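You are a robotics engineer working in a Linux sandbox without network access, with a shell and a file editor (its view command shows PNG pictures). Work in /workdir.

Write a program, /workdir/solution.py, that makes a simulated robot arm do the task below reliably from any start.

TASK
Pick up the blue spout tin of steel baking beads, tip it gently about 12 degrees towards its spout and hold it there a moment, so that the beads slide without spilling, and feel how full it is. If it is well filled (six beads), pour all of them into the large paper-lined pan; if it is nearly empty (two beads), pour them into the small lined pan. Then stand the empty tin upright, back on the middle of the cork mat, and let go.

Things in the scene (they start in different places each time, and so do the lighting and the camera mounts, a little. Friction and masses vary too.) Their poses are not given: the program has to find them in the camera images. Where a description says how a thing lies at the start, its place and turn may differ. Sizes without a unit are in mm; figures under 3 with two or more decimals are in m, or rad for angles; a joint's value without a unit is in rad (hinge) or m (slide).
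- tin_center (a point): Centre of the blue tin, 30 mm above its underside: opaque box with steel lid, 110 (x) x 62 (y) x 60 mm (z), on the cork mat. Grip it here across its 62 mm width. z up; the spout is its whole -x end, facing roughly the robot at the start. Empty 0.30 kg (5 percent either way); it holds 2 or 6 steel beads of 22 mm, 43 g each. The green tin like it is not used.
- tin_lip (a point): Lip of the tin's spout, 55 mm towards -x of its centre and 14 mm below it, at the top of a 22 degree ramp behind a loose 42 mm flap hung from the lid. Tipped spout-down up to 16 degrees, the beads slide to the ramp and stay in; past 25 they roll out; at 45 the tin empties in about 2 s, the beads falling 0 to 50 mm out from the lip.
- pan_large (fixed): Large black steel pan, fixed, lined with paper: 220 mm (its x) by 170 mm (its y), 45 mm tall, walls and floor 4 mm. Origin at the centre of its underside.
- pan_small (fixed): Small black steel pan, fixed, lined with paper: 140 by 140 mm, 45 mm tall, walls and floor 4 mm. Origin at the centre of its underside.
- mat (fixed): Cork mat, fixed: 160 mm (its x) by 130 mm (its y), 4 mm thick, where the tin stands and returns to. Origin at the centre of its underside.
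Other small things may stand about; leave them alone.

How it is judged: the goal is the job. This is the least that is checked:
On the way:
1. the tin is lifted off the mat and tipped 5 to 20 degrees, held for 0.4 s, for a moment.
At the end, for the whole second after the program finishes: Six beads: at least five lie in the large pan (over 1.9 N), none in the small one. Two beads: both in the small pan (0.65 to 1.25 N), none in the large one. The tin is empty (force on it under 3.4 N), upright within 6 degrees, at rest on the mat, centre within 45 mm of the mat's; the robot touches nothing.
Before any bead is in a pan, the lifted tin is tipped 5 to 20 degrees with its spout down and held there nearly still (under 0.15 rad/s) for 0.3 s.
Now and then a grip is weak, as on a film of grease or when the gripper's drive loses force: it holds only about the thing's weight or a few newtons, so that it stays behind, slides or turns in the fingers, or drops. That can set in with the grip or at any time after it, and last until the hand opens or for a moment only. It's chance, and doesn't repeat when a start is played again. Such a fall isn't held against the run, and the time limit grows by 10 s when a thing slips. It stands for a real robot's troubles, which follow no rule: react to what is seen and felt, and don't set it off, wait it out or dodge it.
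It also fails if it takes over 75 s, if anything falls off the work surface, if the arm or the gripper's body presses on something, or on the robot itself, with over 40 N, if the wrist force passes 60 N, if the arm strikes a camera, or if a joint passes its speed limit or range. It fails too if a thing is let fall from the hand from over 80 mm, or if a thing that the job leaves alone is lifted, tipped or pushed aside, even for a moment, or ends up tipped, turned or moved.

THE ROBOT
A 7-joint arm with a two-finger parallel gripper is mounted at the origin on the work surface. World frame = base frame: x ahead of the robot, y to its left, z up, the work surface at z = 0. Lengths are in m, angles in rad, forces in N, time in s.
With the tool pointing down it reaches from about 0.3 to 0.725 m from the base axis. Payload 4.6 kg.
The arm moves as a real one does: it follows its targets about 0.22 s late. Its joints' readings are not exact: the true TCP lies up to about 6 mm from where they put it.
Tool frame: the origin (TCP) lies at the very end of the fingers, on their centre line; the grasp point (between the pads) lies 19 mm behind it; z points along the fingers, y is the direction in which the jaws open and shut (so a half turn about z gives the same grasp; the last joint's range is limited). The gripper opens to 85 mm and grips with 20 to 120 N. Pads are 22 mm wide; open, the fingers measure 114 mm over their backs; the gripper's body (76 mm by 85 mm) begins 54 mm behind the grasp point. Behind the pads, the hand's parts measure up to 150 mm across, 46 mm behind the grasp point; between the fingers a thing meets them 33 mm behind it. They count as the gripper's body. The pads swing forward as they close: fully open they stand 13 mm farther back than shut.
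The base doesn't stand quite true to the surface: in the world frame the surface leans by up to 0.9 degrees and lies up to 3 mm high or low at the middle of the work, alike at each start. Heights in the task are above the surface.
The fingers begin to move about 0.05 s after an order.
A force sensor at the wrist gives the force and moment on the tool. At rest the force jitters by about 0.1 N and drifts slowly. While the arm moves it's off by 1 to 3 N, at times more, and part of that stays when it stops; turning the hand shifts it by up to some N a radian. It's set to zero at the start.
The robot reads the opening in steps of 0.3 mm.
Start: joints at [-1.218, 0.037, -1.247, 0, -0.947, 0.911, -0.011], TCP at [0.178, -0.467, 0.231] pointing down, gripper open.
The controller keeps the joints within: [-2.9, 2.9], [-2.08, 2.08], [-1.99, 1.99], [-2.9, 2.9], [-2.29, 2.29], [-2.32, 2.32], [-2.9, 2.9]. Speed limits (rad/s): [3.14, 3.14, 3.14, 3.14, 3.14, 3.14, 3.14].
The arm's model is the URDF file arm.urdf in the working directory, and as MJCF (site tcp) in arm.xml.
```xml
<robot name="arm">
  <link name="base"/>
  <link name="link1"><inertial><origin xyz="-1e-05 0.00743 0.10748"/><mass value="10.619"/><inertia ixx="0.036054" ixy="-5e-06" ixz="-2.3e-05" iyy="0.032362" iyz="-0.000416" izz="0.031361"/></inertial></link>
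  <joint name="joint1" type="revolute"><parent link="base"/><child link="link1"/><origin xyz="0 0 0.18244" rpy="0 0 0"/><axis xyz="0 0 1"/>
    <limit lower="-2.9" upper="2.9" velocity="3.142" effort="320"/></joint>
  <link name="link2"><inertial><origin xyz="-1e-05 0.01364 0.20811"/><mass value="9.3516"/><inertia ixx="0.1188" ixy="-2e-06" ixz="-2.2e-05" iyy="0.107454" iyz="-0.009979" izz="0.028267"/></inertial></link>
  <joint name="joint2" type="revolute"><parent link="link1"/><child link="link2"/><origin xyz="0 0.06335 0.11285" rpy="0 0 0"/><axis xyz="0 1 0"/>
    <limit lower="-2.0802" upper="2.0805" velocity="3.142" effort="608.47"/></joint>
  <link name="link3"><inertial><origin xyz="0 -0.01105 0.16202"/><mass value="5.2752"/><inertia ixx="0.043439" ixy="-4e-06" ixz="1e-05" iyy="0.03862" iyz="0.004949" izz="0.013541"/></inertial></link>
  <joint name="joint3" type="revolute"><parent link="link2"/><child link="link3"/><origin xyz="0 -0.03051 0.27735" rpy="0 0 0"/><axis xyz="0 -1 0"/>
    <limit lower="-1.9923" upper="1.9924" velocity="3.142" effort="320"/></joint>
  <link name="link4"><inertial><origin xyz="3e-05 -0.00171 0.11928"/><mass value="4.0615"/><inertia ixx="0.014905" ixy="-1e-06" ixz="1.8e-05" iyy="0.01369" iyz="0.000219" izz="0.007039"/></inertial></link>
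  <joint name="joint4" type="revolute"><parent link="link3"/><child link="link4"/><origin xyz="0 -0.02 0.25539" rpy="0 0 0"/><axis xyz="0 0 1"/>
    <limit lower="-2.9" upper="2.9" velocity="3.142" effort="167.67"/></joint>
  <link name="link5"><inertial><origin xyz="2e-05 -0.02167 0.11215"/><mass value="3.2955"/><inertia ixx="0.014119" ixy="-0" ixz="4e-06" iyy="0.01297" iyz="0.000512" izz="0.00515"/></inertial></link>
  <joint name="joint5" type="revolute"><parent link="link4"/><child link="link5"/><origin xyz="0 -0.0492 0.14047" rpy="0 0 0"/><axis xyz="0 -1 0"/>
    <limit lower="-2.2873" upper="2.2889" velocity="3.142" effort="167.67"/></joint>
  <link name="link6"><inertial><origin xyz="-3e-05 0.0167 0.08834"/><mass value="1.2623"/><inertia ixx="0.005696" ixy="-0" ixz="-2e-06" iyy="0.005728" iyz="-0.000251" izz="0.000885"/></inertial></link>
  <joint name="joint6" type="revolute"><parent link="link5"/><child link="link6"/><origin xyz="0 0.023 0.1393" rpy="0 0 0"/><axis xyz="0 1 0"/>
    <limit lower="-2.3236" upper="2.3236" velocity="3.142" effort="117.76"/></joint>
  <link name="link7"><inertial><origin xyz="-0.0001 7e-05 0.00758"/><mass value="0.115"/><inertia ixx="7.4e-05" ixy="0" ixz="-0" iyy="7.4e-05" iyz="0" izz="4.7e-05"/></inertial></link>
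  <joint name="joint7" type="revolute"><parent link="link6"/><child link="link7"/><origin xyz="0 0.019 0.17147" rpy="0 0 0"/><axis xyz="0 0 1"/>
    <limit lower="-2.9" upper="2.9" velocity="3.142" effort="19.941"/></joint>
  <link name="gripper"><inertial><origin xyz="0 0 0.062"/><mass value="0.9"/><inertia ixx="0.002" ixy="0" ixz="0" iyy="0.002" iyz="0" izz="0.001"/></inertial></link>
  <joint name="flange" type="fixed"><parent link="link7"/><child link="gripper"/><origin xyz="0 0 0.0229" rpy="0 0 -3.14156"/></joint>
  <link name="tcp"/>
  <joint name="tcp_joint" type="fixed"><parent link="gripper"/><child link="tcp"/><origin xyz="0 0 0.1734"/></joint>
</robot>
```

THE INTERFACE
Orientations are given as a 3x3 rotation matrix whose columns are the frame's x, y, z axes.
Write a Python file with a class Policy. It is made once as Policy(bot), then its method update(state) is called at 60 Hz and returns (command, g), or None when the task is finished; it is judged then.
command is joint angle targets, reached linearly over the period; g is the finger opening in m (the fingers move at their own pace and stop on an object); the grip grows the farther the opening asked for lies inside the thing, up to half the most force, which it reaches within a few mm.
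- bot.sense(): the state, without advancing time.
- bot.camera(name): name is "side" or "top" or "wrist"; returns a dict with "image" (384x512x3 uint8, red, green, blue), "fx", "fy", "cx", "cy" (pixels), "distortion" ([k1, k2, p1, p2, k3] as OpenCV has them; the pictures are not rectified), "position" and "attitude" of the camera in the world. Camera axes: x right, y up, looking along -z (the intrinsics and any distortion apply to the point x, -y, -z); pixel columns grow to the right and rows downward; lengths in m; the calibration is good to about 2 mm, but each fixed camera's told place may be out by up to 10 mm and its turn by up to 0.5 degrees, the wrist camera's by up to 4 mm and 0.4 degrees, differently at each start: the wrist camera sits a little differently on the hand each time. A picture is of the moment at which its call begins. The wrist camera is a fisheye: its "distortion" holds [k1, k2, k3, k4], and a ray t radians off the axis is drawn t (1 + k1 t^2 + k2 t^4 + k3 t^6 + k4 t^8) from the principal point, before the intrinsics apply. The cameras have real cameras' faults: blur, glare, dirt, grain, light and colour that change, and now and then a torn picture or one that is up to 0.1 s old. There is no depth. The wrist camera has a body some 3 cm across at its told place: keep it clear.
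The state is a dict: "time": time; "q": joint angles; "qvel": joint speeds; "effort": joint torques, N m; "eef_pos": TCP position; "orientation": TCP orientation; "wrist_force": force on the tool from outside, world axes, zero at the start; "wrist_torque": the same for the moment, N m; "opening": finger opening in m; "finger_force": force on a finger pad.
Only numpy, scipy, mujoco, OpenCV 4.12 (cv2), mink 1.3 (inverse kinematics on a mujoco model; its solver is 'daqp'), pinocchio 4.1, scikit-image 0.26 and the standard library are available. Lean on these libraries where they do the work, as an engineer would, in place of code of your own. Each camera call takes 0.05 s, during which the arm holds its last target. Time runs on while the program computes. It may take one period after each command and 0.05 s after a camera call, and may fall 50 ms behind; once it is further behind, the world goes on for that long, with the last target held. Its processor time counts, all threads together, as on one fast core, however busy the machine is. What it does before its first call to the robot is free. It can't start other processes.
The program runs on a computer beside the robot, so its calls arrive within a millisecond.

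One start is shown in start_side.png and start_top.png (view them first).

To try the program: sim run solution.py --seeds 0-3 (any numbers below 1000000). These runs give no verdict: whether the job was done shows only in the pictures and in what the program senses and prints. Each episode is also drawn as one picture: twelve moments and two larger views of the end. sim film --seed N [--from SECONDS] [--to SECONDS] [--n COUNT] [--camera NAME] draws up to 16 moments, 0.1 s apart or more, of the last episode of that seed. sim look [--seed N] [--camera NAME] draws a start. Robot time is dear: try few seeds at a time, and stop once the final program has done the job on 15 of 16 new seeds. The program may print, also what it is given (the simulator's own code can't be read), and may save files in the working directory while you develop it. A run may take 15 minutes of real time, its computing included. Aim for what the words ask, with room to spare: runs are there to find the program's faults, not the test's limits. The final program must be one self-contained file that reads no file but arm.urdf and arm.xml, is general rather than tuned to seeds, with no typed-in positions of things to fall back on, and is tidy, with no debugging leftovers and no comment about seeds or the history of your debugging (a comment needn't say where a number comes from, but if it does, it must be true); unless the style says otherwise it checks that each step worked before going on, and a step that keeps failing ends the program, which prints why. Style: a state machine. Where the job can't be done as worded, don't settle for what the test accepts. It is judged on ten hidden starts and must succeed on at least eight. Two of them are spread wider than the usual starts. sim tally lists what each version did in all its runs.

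View /workdir/start_side.png

View /workdir/start_top.png

```bash
cd /workdir; ls -la; cat arm.xml; sim --help; sim run --help; sim look --help; sim film --help; nproc
```

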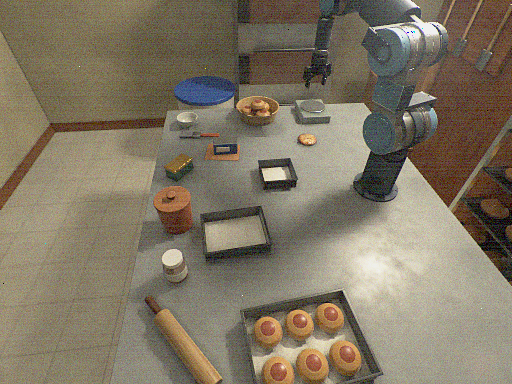

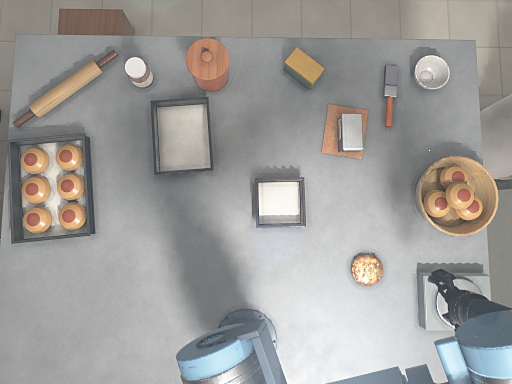

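```text
total 748
drwxr-xr-x  3 agent agent   4096 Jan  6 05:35 .
drwxr-xr-x 23 root  root    4096 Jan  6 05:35 ..
-rw-r--r--  1 agent agent   3485 Jan  1  1970 arm.urdf
-rw-r--r--  1 agent agent   2422 Jan  1  1970 arm.xml
drwxr-xr-x  2 agent agent   4096 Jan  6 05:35 pics
-rw-r--r--  1 agent agent 466306 Jan  1  1970 start_side.png
-rw-r--r--  1 agent agent 277333 Jan  1  1970 start_top.png
<mujoco model="arm">
  <compiler angle="radian" eulerseq="XYZ"/>
  <worldbody>
    <body name="link1" pos="0 0 0.18244" euler="0 0 0">
      <joint name="joint1" axis="0 0 1" range="-2.9 2.9" armature="2.44"/>
      <inertial pos="-1e-05 0.00743 0.10748" mass="10.619" fullinertia="0.036054 0.032362 0.031361 -5e-06 -2.3e-05 -0.000416"/>
      <body name="link2" pos="0 0.06335 0.11285" euler="0 0 0">
        <joint name="joint2" axis="0 1 0" range="-2.0802 2.0805" armature="5.05"/>
        <inertial pos="-1e-05 0.01364 0.20811" mass="9.3516" fullinertia="0.1188 0.107454 0.028267 -2e-06 -2.2e-05 -0.009979"/>
        <body name="link3" pos="0 -0.03051 0.27735" euler="0 0 0">
          <joint name="joint3" axis="0 -1 0" range="-1.9923 1.9924" armature="2.29"/>
          <inertial pos="0 -0.01105 0.16202" mass="5.2752" fullinertia="0.043439 0.03862 0.013541 -4e-06 1e-05 0.004949"/>
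          <body name="link4" pos="0 -0.02 0.25539" euler="0 0 0">
            <joint name="joint4" axis="0 0 1" range="-2.9 2.9" armature="4.25"/>
            <inertial pos="3e-05 -0.00171 0.11928" mass="4.0615" fullinertia="0.014905 0.01369 0.007039 -1e-06 1.8e-05 0.000219"/>
            <body name="link5" pos="0 -0.0492 0.14047" euler="0 0 0">
              <joint name="joint5" axis="0 -1 0" range="-2.2873 2.2889" armature="2.46"/>
              <inertial pos="2e-05 -0.02167 0.11215" mass="3.2955" fullinertia="0.014119 0.01297 0.00515 -0 4e-06 0.000512"/>
              <body name="link6" pos="0 0.023 0.1393" euler="0 0 0">
                <joint name="joint6" axis="0 1 0" range="-2.3236 2.3236" armature="0.734"/>
                <inertial pos="-3e-05 0.0167 0.08834" mass="1.2623" fullinertia="0.005696 0.005728 0.000885 -0 -2e-06 -0.000251"/>
                <body name="link7" pos="0 0.019 0.17147" euler="0 0 0">
                  <joint name="joint7" axis="0 0 1" range="-2.9 2.9" armature="0.155"/>
                  <inertial pos="-0.0001 7e-05 0.00758" mass="0.115" fullinertia="7.4e-05 7.4e-05 4.7e-05 0 -0 0"/>
                  <body name="gripper" pos="0 0 0.0229" euler="0 0 -3.14156">
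                    <inertial pos="0 0 0.062" mass="0.9" diaginertia="0.002 0.002 0.001"/>
                    <site name="tcp" pos="0 0 0.1734"/>
                  </body>
                </body>
              </body>
            </body>
          </body>
        </body>
      </body>
    </body>
  </worldbody>
</mujoco>usage: sim [-h] {run,look,film,tally} ...

positional arguments:
  {run,look,film,tally}

options:
  -h, --help            show this help message and exit
usage: sim run [-h] [--seeds SEEDS] [--film] program

positional arguments:
  program

options:
  -h, --help     show this help message and exit
  --seeds SEEDS
  --film
usage: sim look [-h] [--seed SEED] [--camera CAMERA]

options:
  -h, --help       show this help message and exit
  --seed SEED
  --camera CAMERA
usage: sim film [-h] [--seed SEED] [--from START] [--to STOP] [--n N]
                [--camera CAMERA]

options:
  -h, --help       show this help message and exit
  --seed SEED
  --from START
  --to STOP
  --n N
  --camera CAMERA
4
```

```bash
cd /workdir; for s in 1 2 3 4 5 6 7 8; do sim look --seed $s --camera top; done; sim look --seed 1 --camera wrist; sim look --seed 1; ls -la pics; sim tally
```

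```text
picture: /workdir/pics/look_1.png
picture: /workdir/pics/look_2.png
picture: /workdir/pics/look_3.png
picture: /workdir/pics/look_4.png
picture: /workdir/pics/look_5.png
picture: /workdir/pics/look_6.png
picture: /workdir/pics/look_7.png
picture: /workdir/pics/look_8.png
picture: /workdir/pics/look_9.png
picture: /workdir/pics/look_10.png
total 3084
drwxr-xr-x 2 agent agent   4096 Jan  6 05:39 .
drwxr-xr-x 3 agent agent   4096 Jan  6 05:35 ..
-rw-r--r-- 1 agent agent 288935 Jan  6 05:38 look_1.png
-rw-r--r-- 1 agent agent 291439 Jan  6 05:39 look_10.png
-rw-r--r-- 1 agent agent 425296 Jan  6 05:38 look_2.png
-rw-r--r-- 1 agent agent 330468 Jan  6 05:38 look_3.png
-rw-r--r-- 1 agent agent 281830 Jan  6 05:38 look_4.png
-rw-r--r-- 1 agent agent 277404 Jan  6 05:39 look_5.png
-rw-r--r-- 1 agent agent 431094 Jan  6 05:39 look_6.png
-rw-r--r-- 1 agent agent 275364 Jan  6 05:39 look_7.png
-rw-r--r-- 1 agent agent 298783 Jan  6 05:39 look_8.png
-rw-r--r-- 1 agent agent 231217 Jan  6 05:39 look_9.png
no runs yet
```

```bash
cd /workdir; mkdir -p dev; python -c "
import cv2,numpy as np
I=[cv2.imread(f'pics/look_{i}.png') for i in range(1,11)]
print([i.shape for i in I])
I=[cv2.resize(i,(512,384)) for i in I[:9]]
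cv2.imwrite('dev/m.png',np.vstack([np.hstack(I[i:i+3]) for i in (0,3,6)]))"
```

View /workdir/dev/m.png

```text
[(384, 512, 3), (384, 512, 3), (384, 512, 3), (384, 512, 3), (384, 512, 3), (384, 512, 3), (384, 512, 3), (384, 512, 3), (384, 512, 3), (384, 512, 3)]
```

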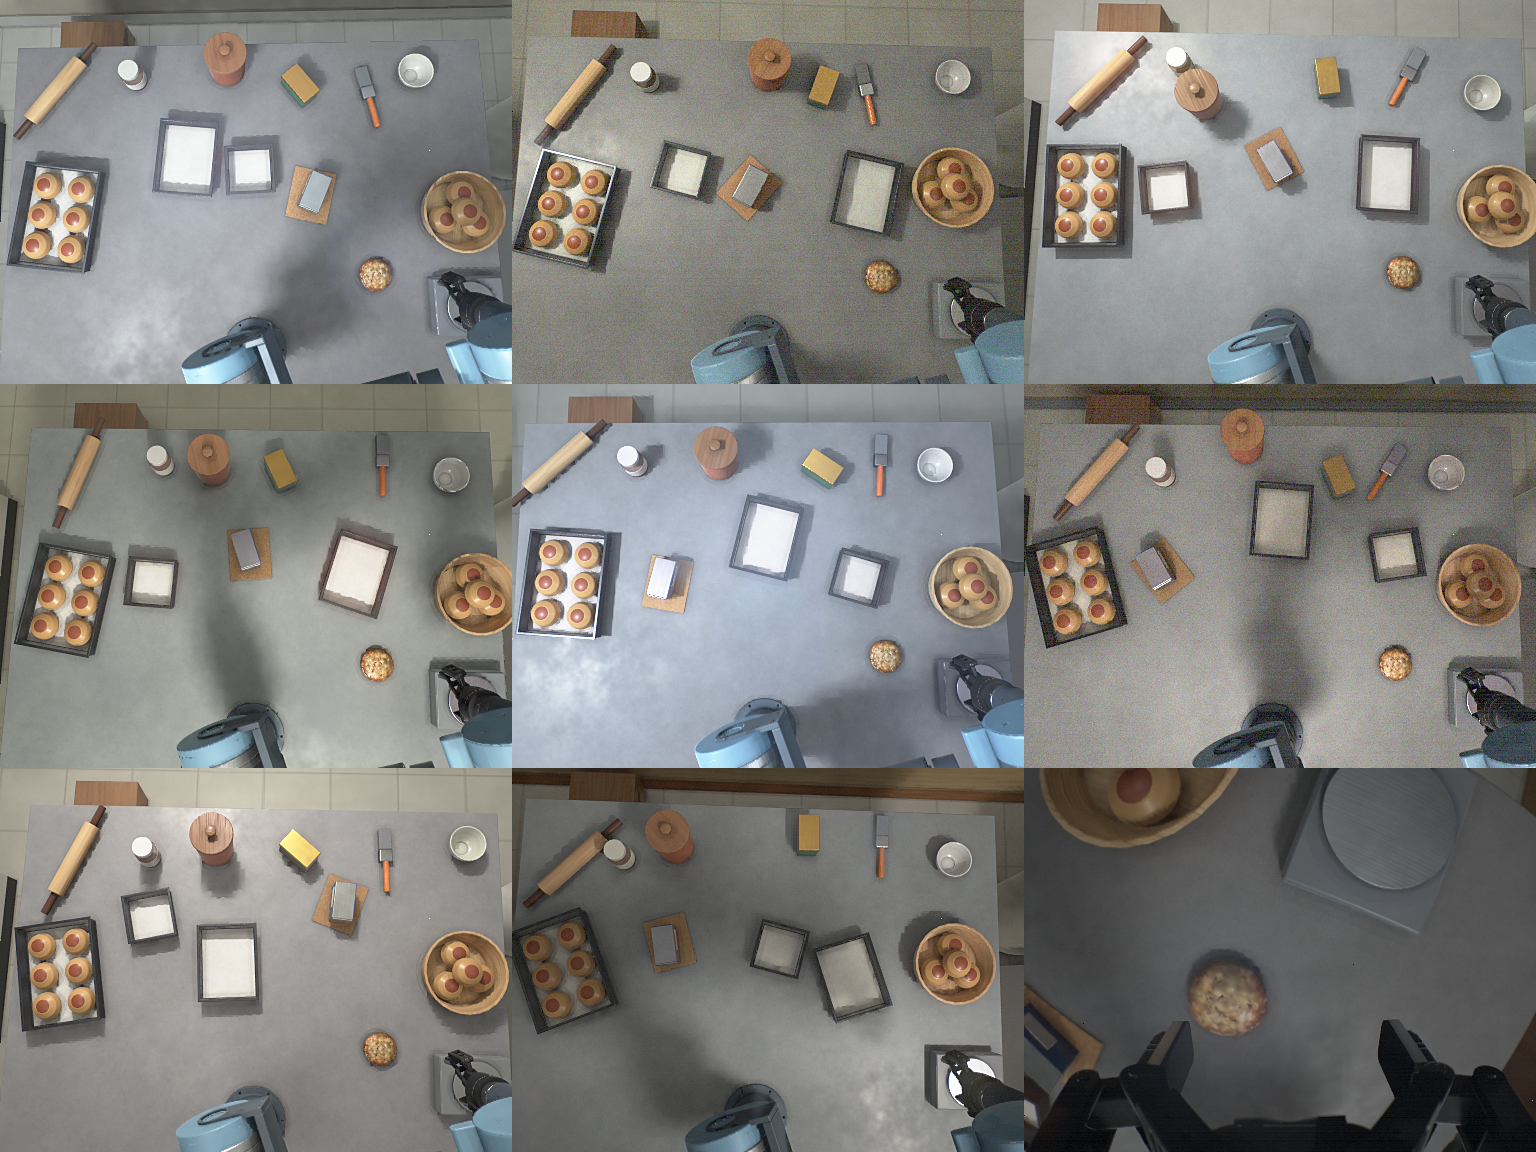

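```bash
cd /workdir; cat > dev/cap.py <<'E'
import pickle,os,numpy as np
class Policy:
    def __init__(s,bot):
        s.bot=bot
    def update(s,st):
        d={'st':st}
        for n in ('top','side'): d[n]=[s.bot.camera(n) for _ in range(4)]
        d['wrist']=[s.bot.camera('wrist')]
        import hashlib
        h=hashlib.md5(np.asarray(d['top'][0]['position']).tobytes()).hexdigest()[:6]
        pickle.dump(d,open(f'/workdir/dev/cap_{h}.pkl','wb'))
        print('cap',h)
        np.set_printoptions(precision=4,suppress=True)
        for n in ('top','side','wrist'): print(n,{k:v for k,v in d[n][0].items() if k!='image'})
        print(st)
        return None
E
time sim run dev/cap.py --seeds 0-1; ls dev pics
```

```text
seed 0: ran (1.75 s)
  peaks (forces smoothed over 0.04 s; joint_speed as a share of its limit): {'wrist_N': 0.06, 'joint_speed': 0.0}
  printed:
    cap 7e6eb3
    top {'fx': 391.672, 'fy': 391.672, 'cx': 253.02800000000002, 'cy': 173.652, 'distortion': array([0., 0., 0., 0., 0.]), 'position': array([ 0.3826, -0.0184,  1.1881]), 'attitude': array([[-0.0102,  0.9931, -0.1169],
           [-0.9999, -0.0108, -0.0052],
           [-0.0064,  0.1168,  0.9931]])}
    side {'fx': 293.384, 'fy': 293.432, 'cx': 256.524, 'cy': 185.292, 'distortion': array([-0.0328,  0.0366, -0.0002,  0.    , -0.0126]), 'position': array([0.6087, 0.8299, 0.8155]), 'attitude': array([[-0.9952, -0.0525,  0.0825],
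           [ 0.0963, -0.67  ,  0.7361],
           [ 0.0166,  0.7405,  0.6718]])}
    wrist {'fx': 335.44000000000005, 'fy': 335.20000000000005, 'cx': 255.5, 'cy': 191.5, 'distortion': array([-0.012,  0.   ,  0.   ,  0.   ]), 'position': array([ 0.21  , -0.5355,  0.3738]), 'attitude': array([[-0.9345,  0.34  ,  0.1056],
           [-0.356 , -0.8924, -0.2773],
           [-0.0001, -0.2967,  0.955 ]])}
    {'time': 0.0, 'q': array([-1.2183,  0.0372, -1.2472,  0.0001, -0.9472,  0.9107, -0.0113]), 'qvel': array([-0.0014, -0.0006, -0.0011, -0.    ,  0.0001,  0.0017,  0.0002]), 'effort': array([ -0.3458, -50.392 ,  48.2815,  -2.4886,   5.3118,  -0.012 ,
             0.004 ]), 'eef_pos': array([ 0.1779, -0.4671,  0.231 ]), 'orientation': array([[ 0.3558, -0.9346, -0.0002],
           [-0.9346, -0.3558,  0.0006],
           [-0.0007, -0.0001, -1.    ]]), 'wrist_force': array([0., 0., 0.]), 'wrist_torque': array([-0.0037, -0.0024, -0.0056]), 'finger_force': 0.0, 'opening': 0.085425}
seed 1: ran (1.75 s)
  peaks (forces smoothed over 0.04 s; joint_speed as a share of its limit): {'wrist_N': 0.06, 'joint_speed': 0.0}
  printed:
    cap 10db35
    top {'fx': 391.672, 'fy': 391.672, 'cx': 253.02800000000002, 'cy': 173.652, 'distortion': array([0., 0., 0., 0., 0.]), 'position': array([ 0.3601, -0.0065,  1.206 ]), 'attitude': array([[-0.0199,  0.9918, -0.1265],
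           [-0.9997, -0.0215, -0.0113],
           [-0.0139,  0.1262,  0.9919]])}
    side {'fx': 293.384, 'fy': 293.432, 'cx': 256.524, 'cy': 185.292, 'distortion': array([-0.0328,  0.0366, -0.0002,  0.    , -0.0126]), 'position': array([0.6083, 0.8437, 0.8305]), 'attitude': array([[-0.9912, -0.101 ,  0.0851],
           [ 0.131 , -0.6683,  0.7323],
           [-0.0171,  0.737 ,  0.6757]])}
    wrist {'fx': 335.44000000000005, 'fy': 335.20000000000005, 'cx': 255.5, 'cy': 191.5, 'distortion': array([-0.012,  0.   ,  0.   ,  0.   ]), 'position': array([ 0.21  , -0.5355,  0.3738]), 'attitude': array([[-0.9345,  0.34  ,  0.1056],
           [-0.356 , -0.8924, -0.2773],
           [-0.0001, -0.2967,  0.955 ]])}
    {'time': 0.0, 'q': array([-1.2183,  0.0372, -1.2472,  0.0001, -0.9472,  0.9107, -0.0113]), 'qvel': array([-0.0012, -0.0001,  0.0015,  0.0012,  0.0003,  0.0006,  0.0006]), 'effort': array([ -0.3452, -50.3877,  48.2836,  -2.4834,   5.3156,  -0.0103,
             0.0039]), 'eef_pos': array([ 0.1779, -0.4671,  0.231 ]), 'orientation': array([[ 0.3558, -0.9346, -0.0002],
           [-0.9346, -0.3558,  0.0007],
           [-0.0007, -0.0001, -1.    ]]), 'wrist_force': array([0., 0., 0.]), 'wrist_torque': array([ 0.0056, -0.0127,  0.0038]), 'finger_force': 0.0, 'opening': 0.085425}
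2 run
dev:
cap.py
cap_10db35.pkl
cap_7e6eb3.pkl
m.png

pics:
look_1.png
look_10.png
look_2.png
look_3.png
look_4.png
look_5.png
look_6.png
look_7.png
look_8.png
look_9.png

real	0m5.080s
user	0m0.029s
sys	0m0.010s
```

```bash
cd /workdir; sed -i '/print(n,/d;/print(st)/d' dev/cap.py; mv dev/cap_7e6eb3.pkl dev/s0.pkl; mv dev/cap_10db35.pkl dev/s1.pkl; sim run dev/cap.py --seeds 2-23 > dev/log; python - <<'E'
import re,os
t=open('dev/log').read()
for s,h in re.findall(r'seed (\d+):.*?cap (\w+)',t,re.S): os.rename(f'dev/cap_{h}.pkl',f'dev/s{s}.pkl')
import pickle,cv2,numpy as np
I=[pickle.load(open(f'dev/s{s}.pkl','rb'))['top'][0]['image'][...,::-1] for s in range(9,24)]
I.append(I[0]*0)
cv2.imwrite('dev/m.png',np.vstack([np.hstack(I[i:i+4]) for i in (0,4,8,12)]))
E
tail -5 dev/log
```

View /workdir/dev/m.png

```text
seed 23: ran (1.75 s)
  peaks (forces smoothed over 0.04 s; joint_speed as a share of its limit): {'wrist_N': 0.06, 'joint_speed': 0.0}
  printed:
    cap f5a5d6
22 run
```

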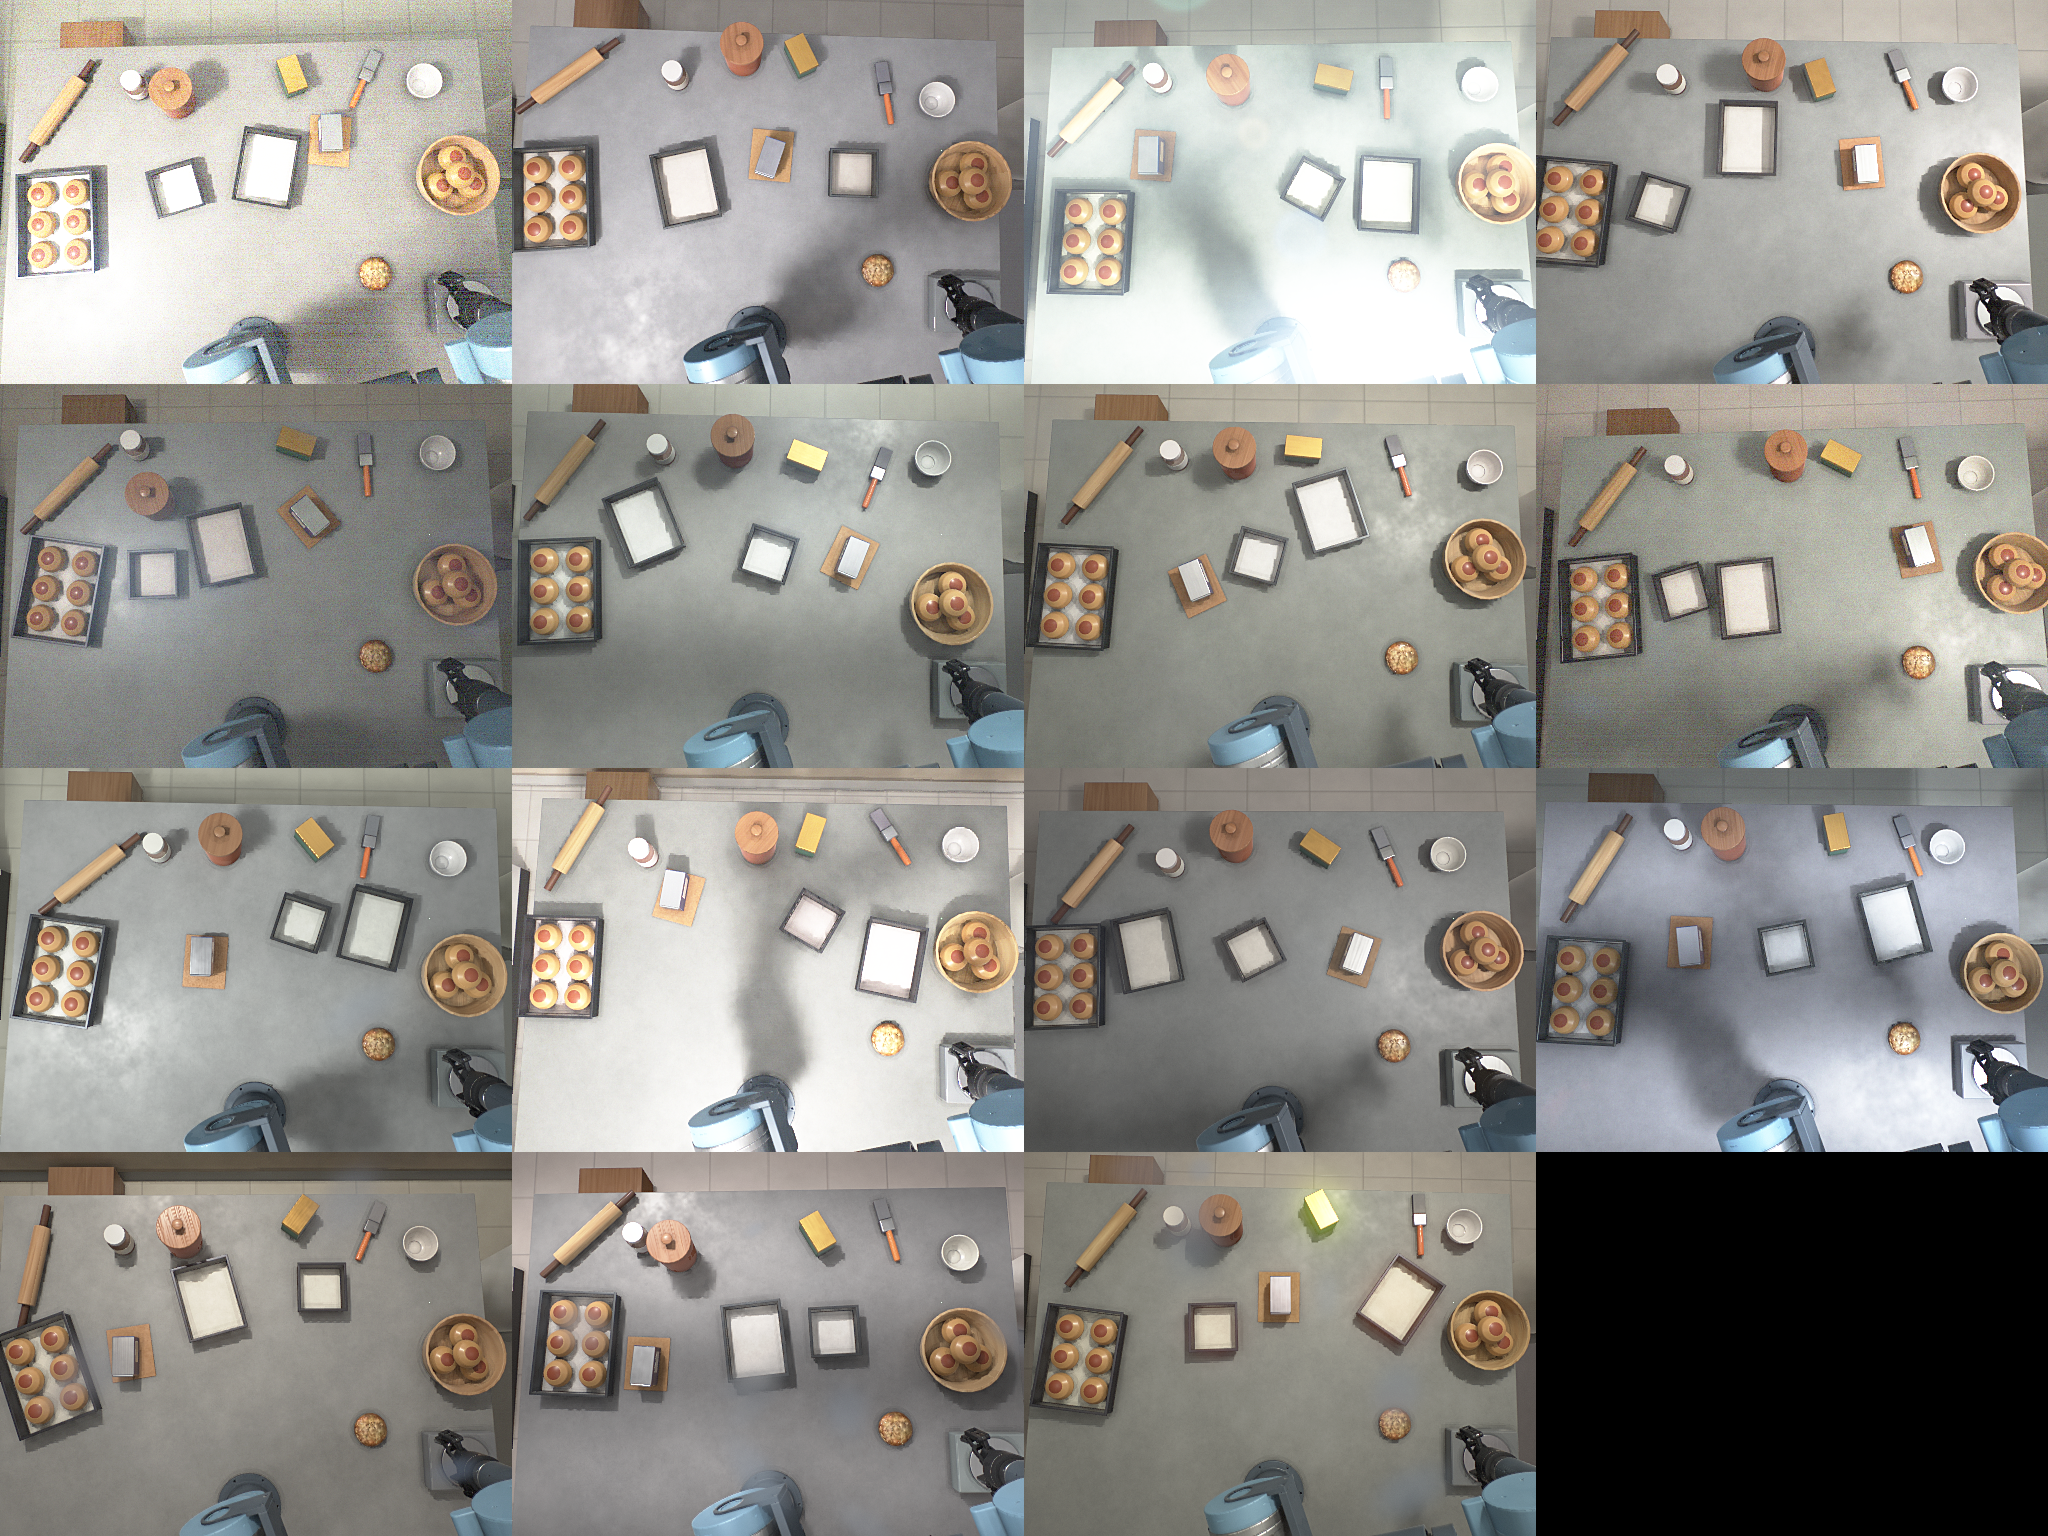

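```bash
cd /workdir; cat > dev/common.py <<'E'
import pickle,cv2,numpy as np
def load(s): return pickle.load(open(f'/workdir/dev/s{s}.pkl','rb'))
def project(c,P):
    p=(np.asarray(P,float)-c['position'])@c['attitude']*[1,-1,-1]
    x,y=p[...,0]/p[...,2],p[...,1]/p[...,2]; k=c['distortion']
    if len(k)==4:
        r=np.hypot(x,y)+1e-12;t=np.arctan(r);s=t*(1+k[0]*t**2+k[1]*t**4)/r
    else:
        r2=x*x+y*y;s=1+k[0]*r2+k[1]*r2**2+k[4]*r2**3
    return np.stack([c['fx']*x*s+c['cx'],c['fy']*y*s+c['cy']],-1)
def ortho(c,img,z,x0,x1,y0,y1,res):
    X,Y=np.meshgrid(np.arange(x1,x0,-res),np.arange(y1,y0,-res),indexing='ij')
    uv=project(c,np.stack([X,Y,X*0+z],-1)).astype(np.float32)
    return cv2.remap(img,uv[...,0],uv[...,1],cv2.INTER_CUBIC)
def mont(I,n):
    I=list(I)
    while len(I)%n: I.append(I[0]*0)
    return np.vstack([np.hstack(I[i:i+n]) for i in range(0,len(I),n)])
E
cd dev; python - <<'E'
from common import *
I=[]
for s,(u,v) in {0:(346,131),1:(311,194),2:(238,187),3:(252,158),9:(330,139),11:(129,155),13:(308,132),21:(130,201)}.items():
    d=load(s);c=d['top'][0]
    r=c['attitude']@np.array([(u-c['cx'])/c['fx'],-(v-c['cy'])/c['fy'],-1]);P=c['position']-r*c['position'][2]/r[2]
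    print(s,P)
    for n in('top','side'):
        im=np.median([x['image'] for x in d[n]],0).astype(np.uint8)
        a,b=project(d[n][0],P+[0,0,.02])
        I.append(cv2.resize(cv2.getRectSubPix(im,(80,80),(float(round(a))+.5,float(round(b))+.5)),(400,400),interpolation=cv2.INTER_CUBIC)[...,::-1])
cv2.imwrite('m.png',mont(I,4))
E
```

View /workdir/dev/m.png

```text
0 [ 0.65196178 -0.30082771  0.        ]
1 [ 0.44689497 -0.16989146  0.        ]
2 [0.48382863 0.03544575 0.        ]
3 [0.54855273 0.01566266 0.        ]
9 [ 0.63415216 -0.24912707  0.        ]
11 [0.57378851 0.40333301 0.        ]
13 [ 0.64900197 -0.17040154  0.        ]
21 [0.45927086 0.36256898 0.        ]
```

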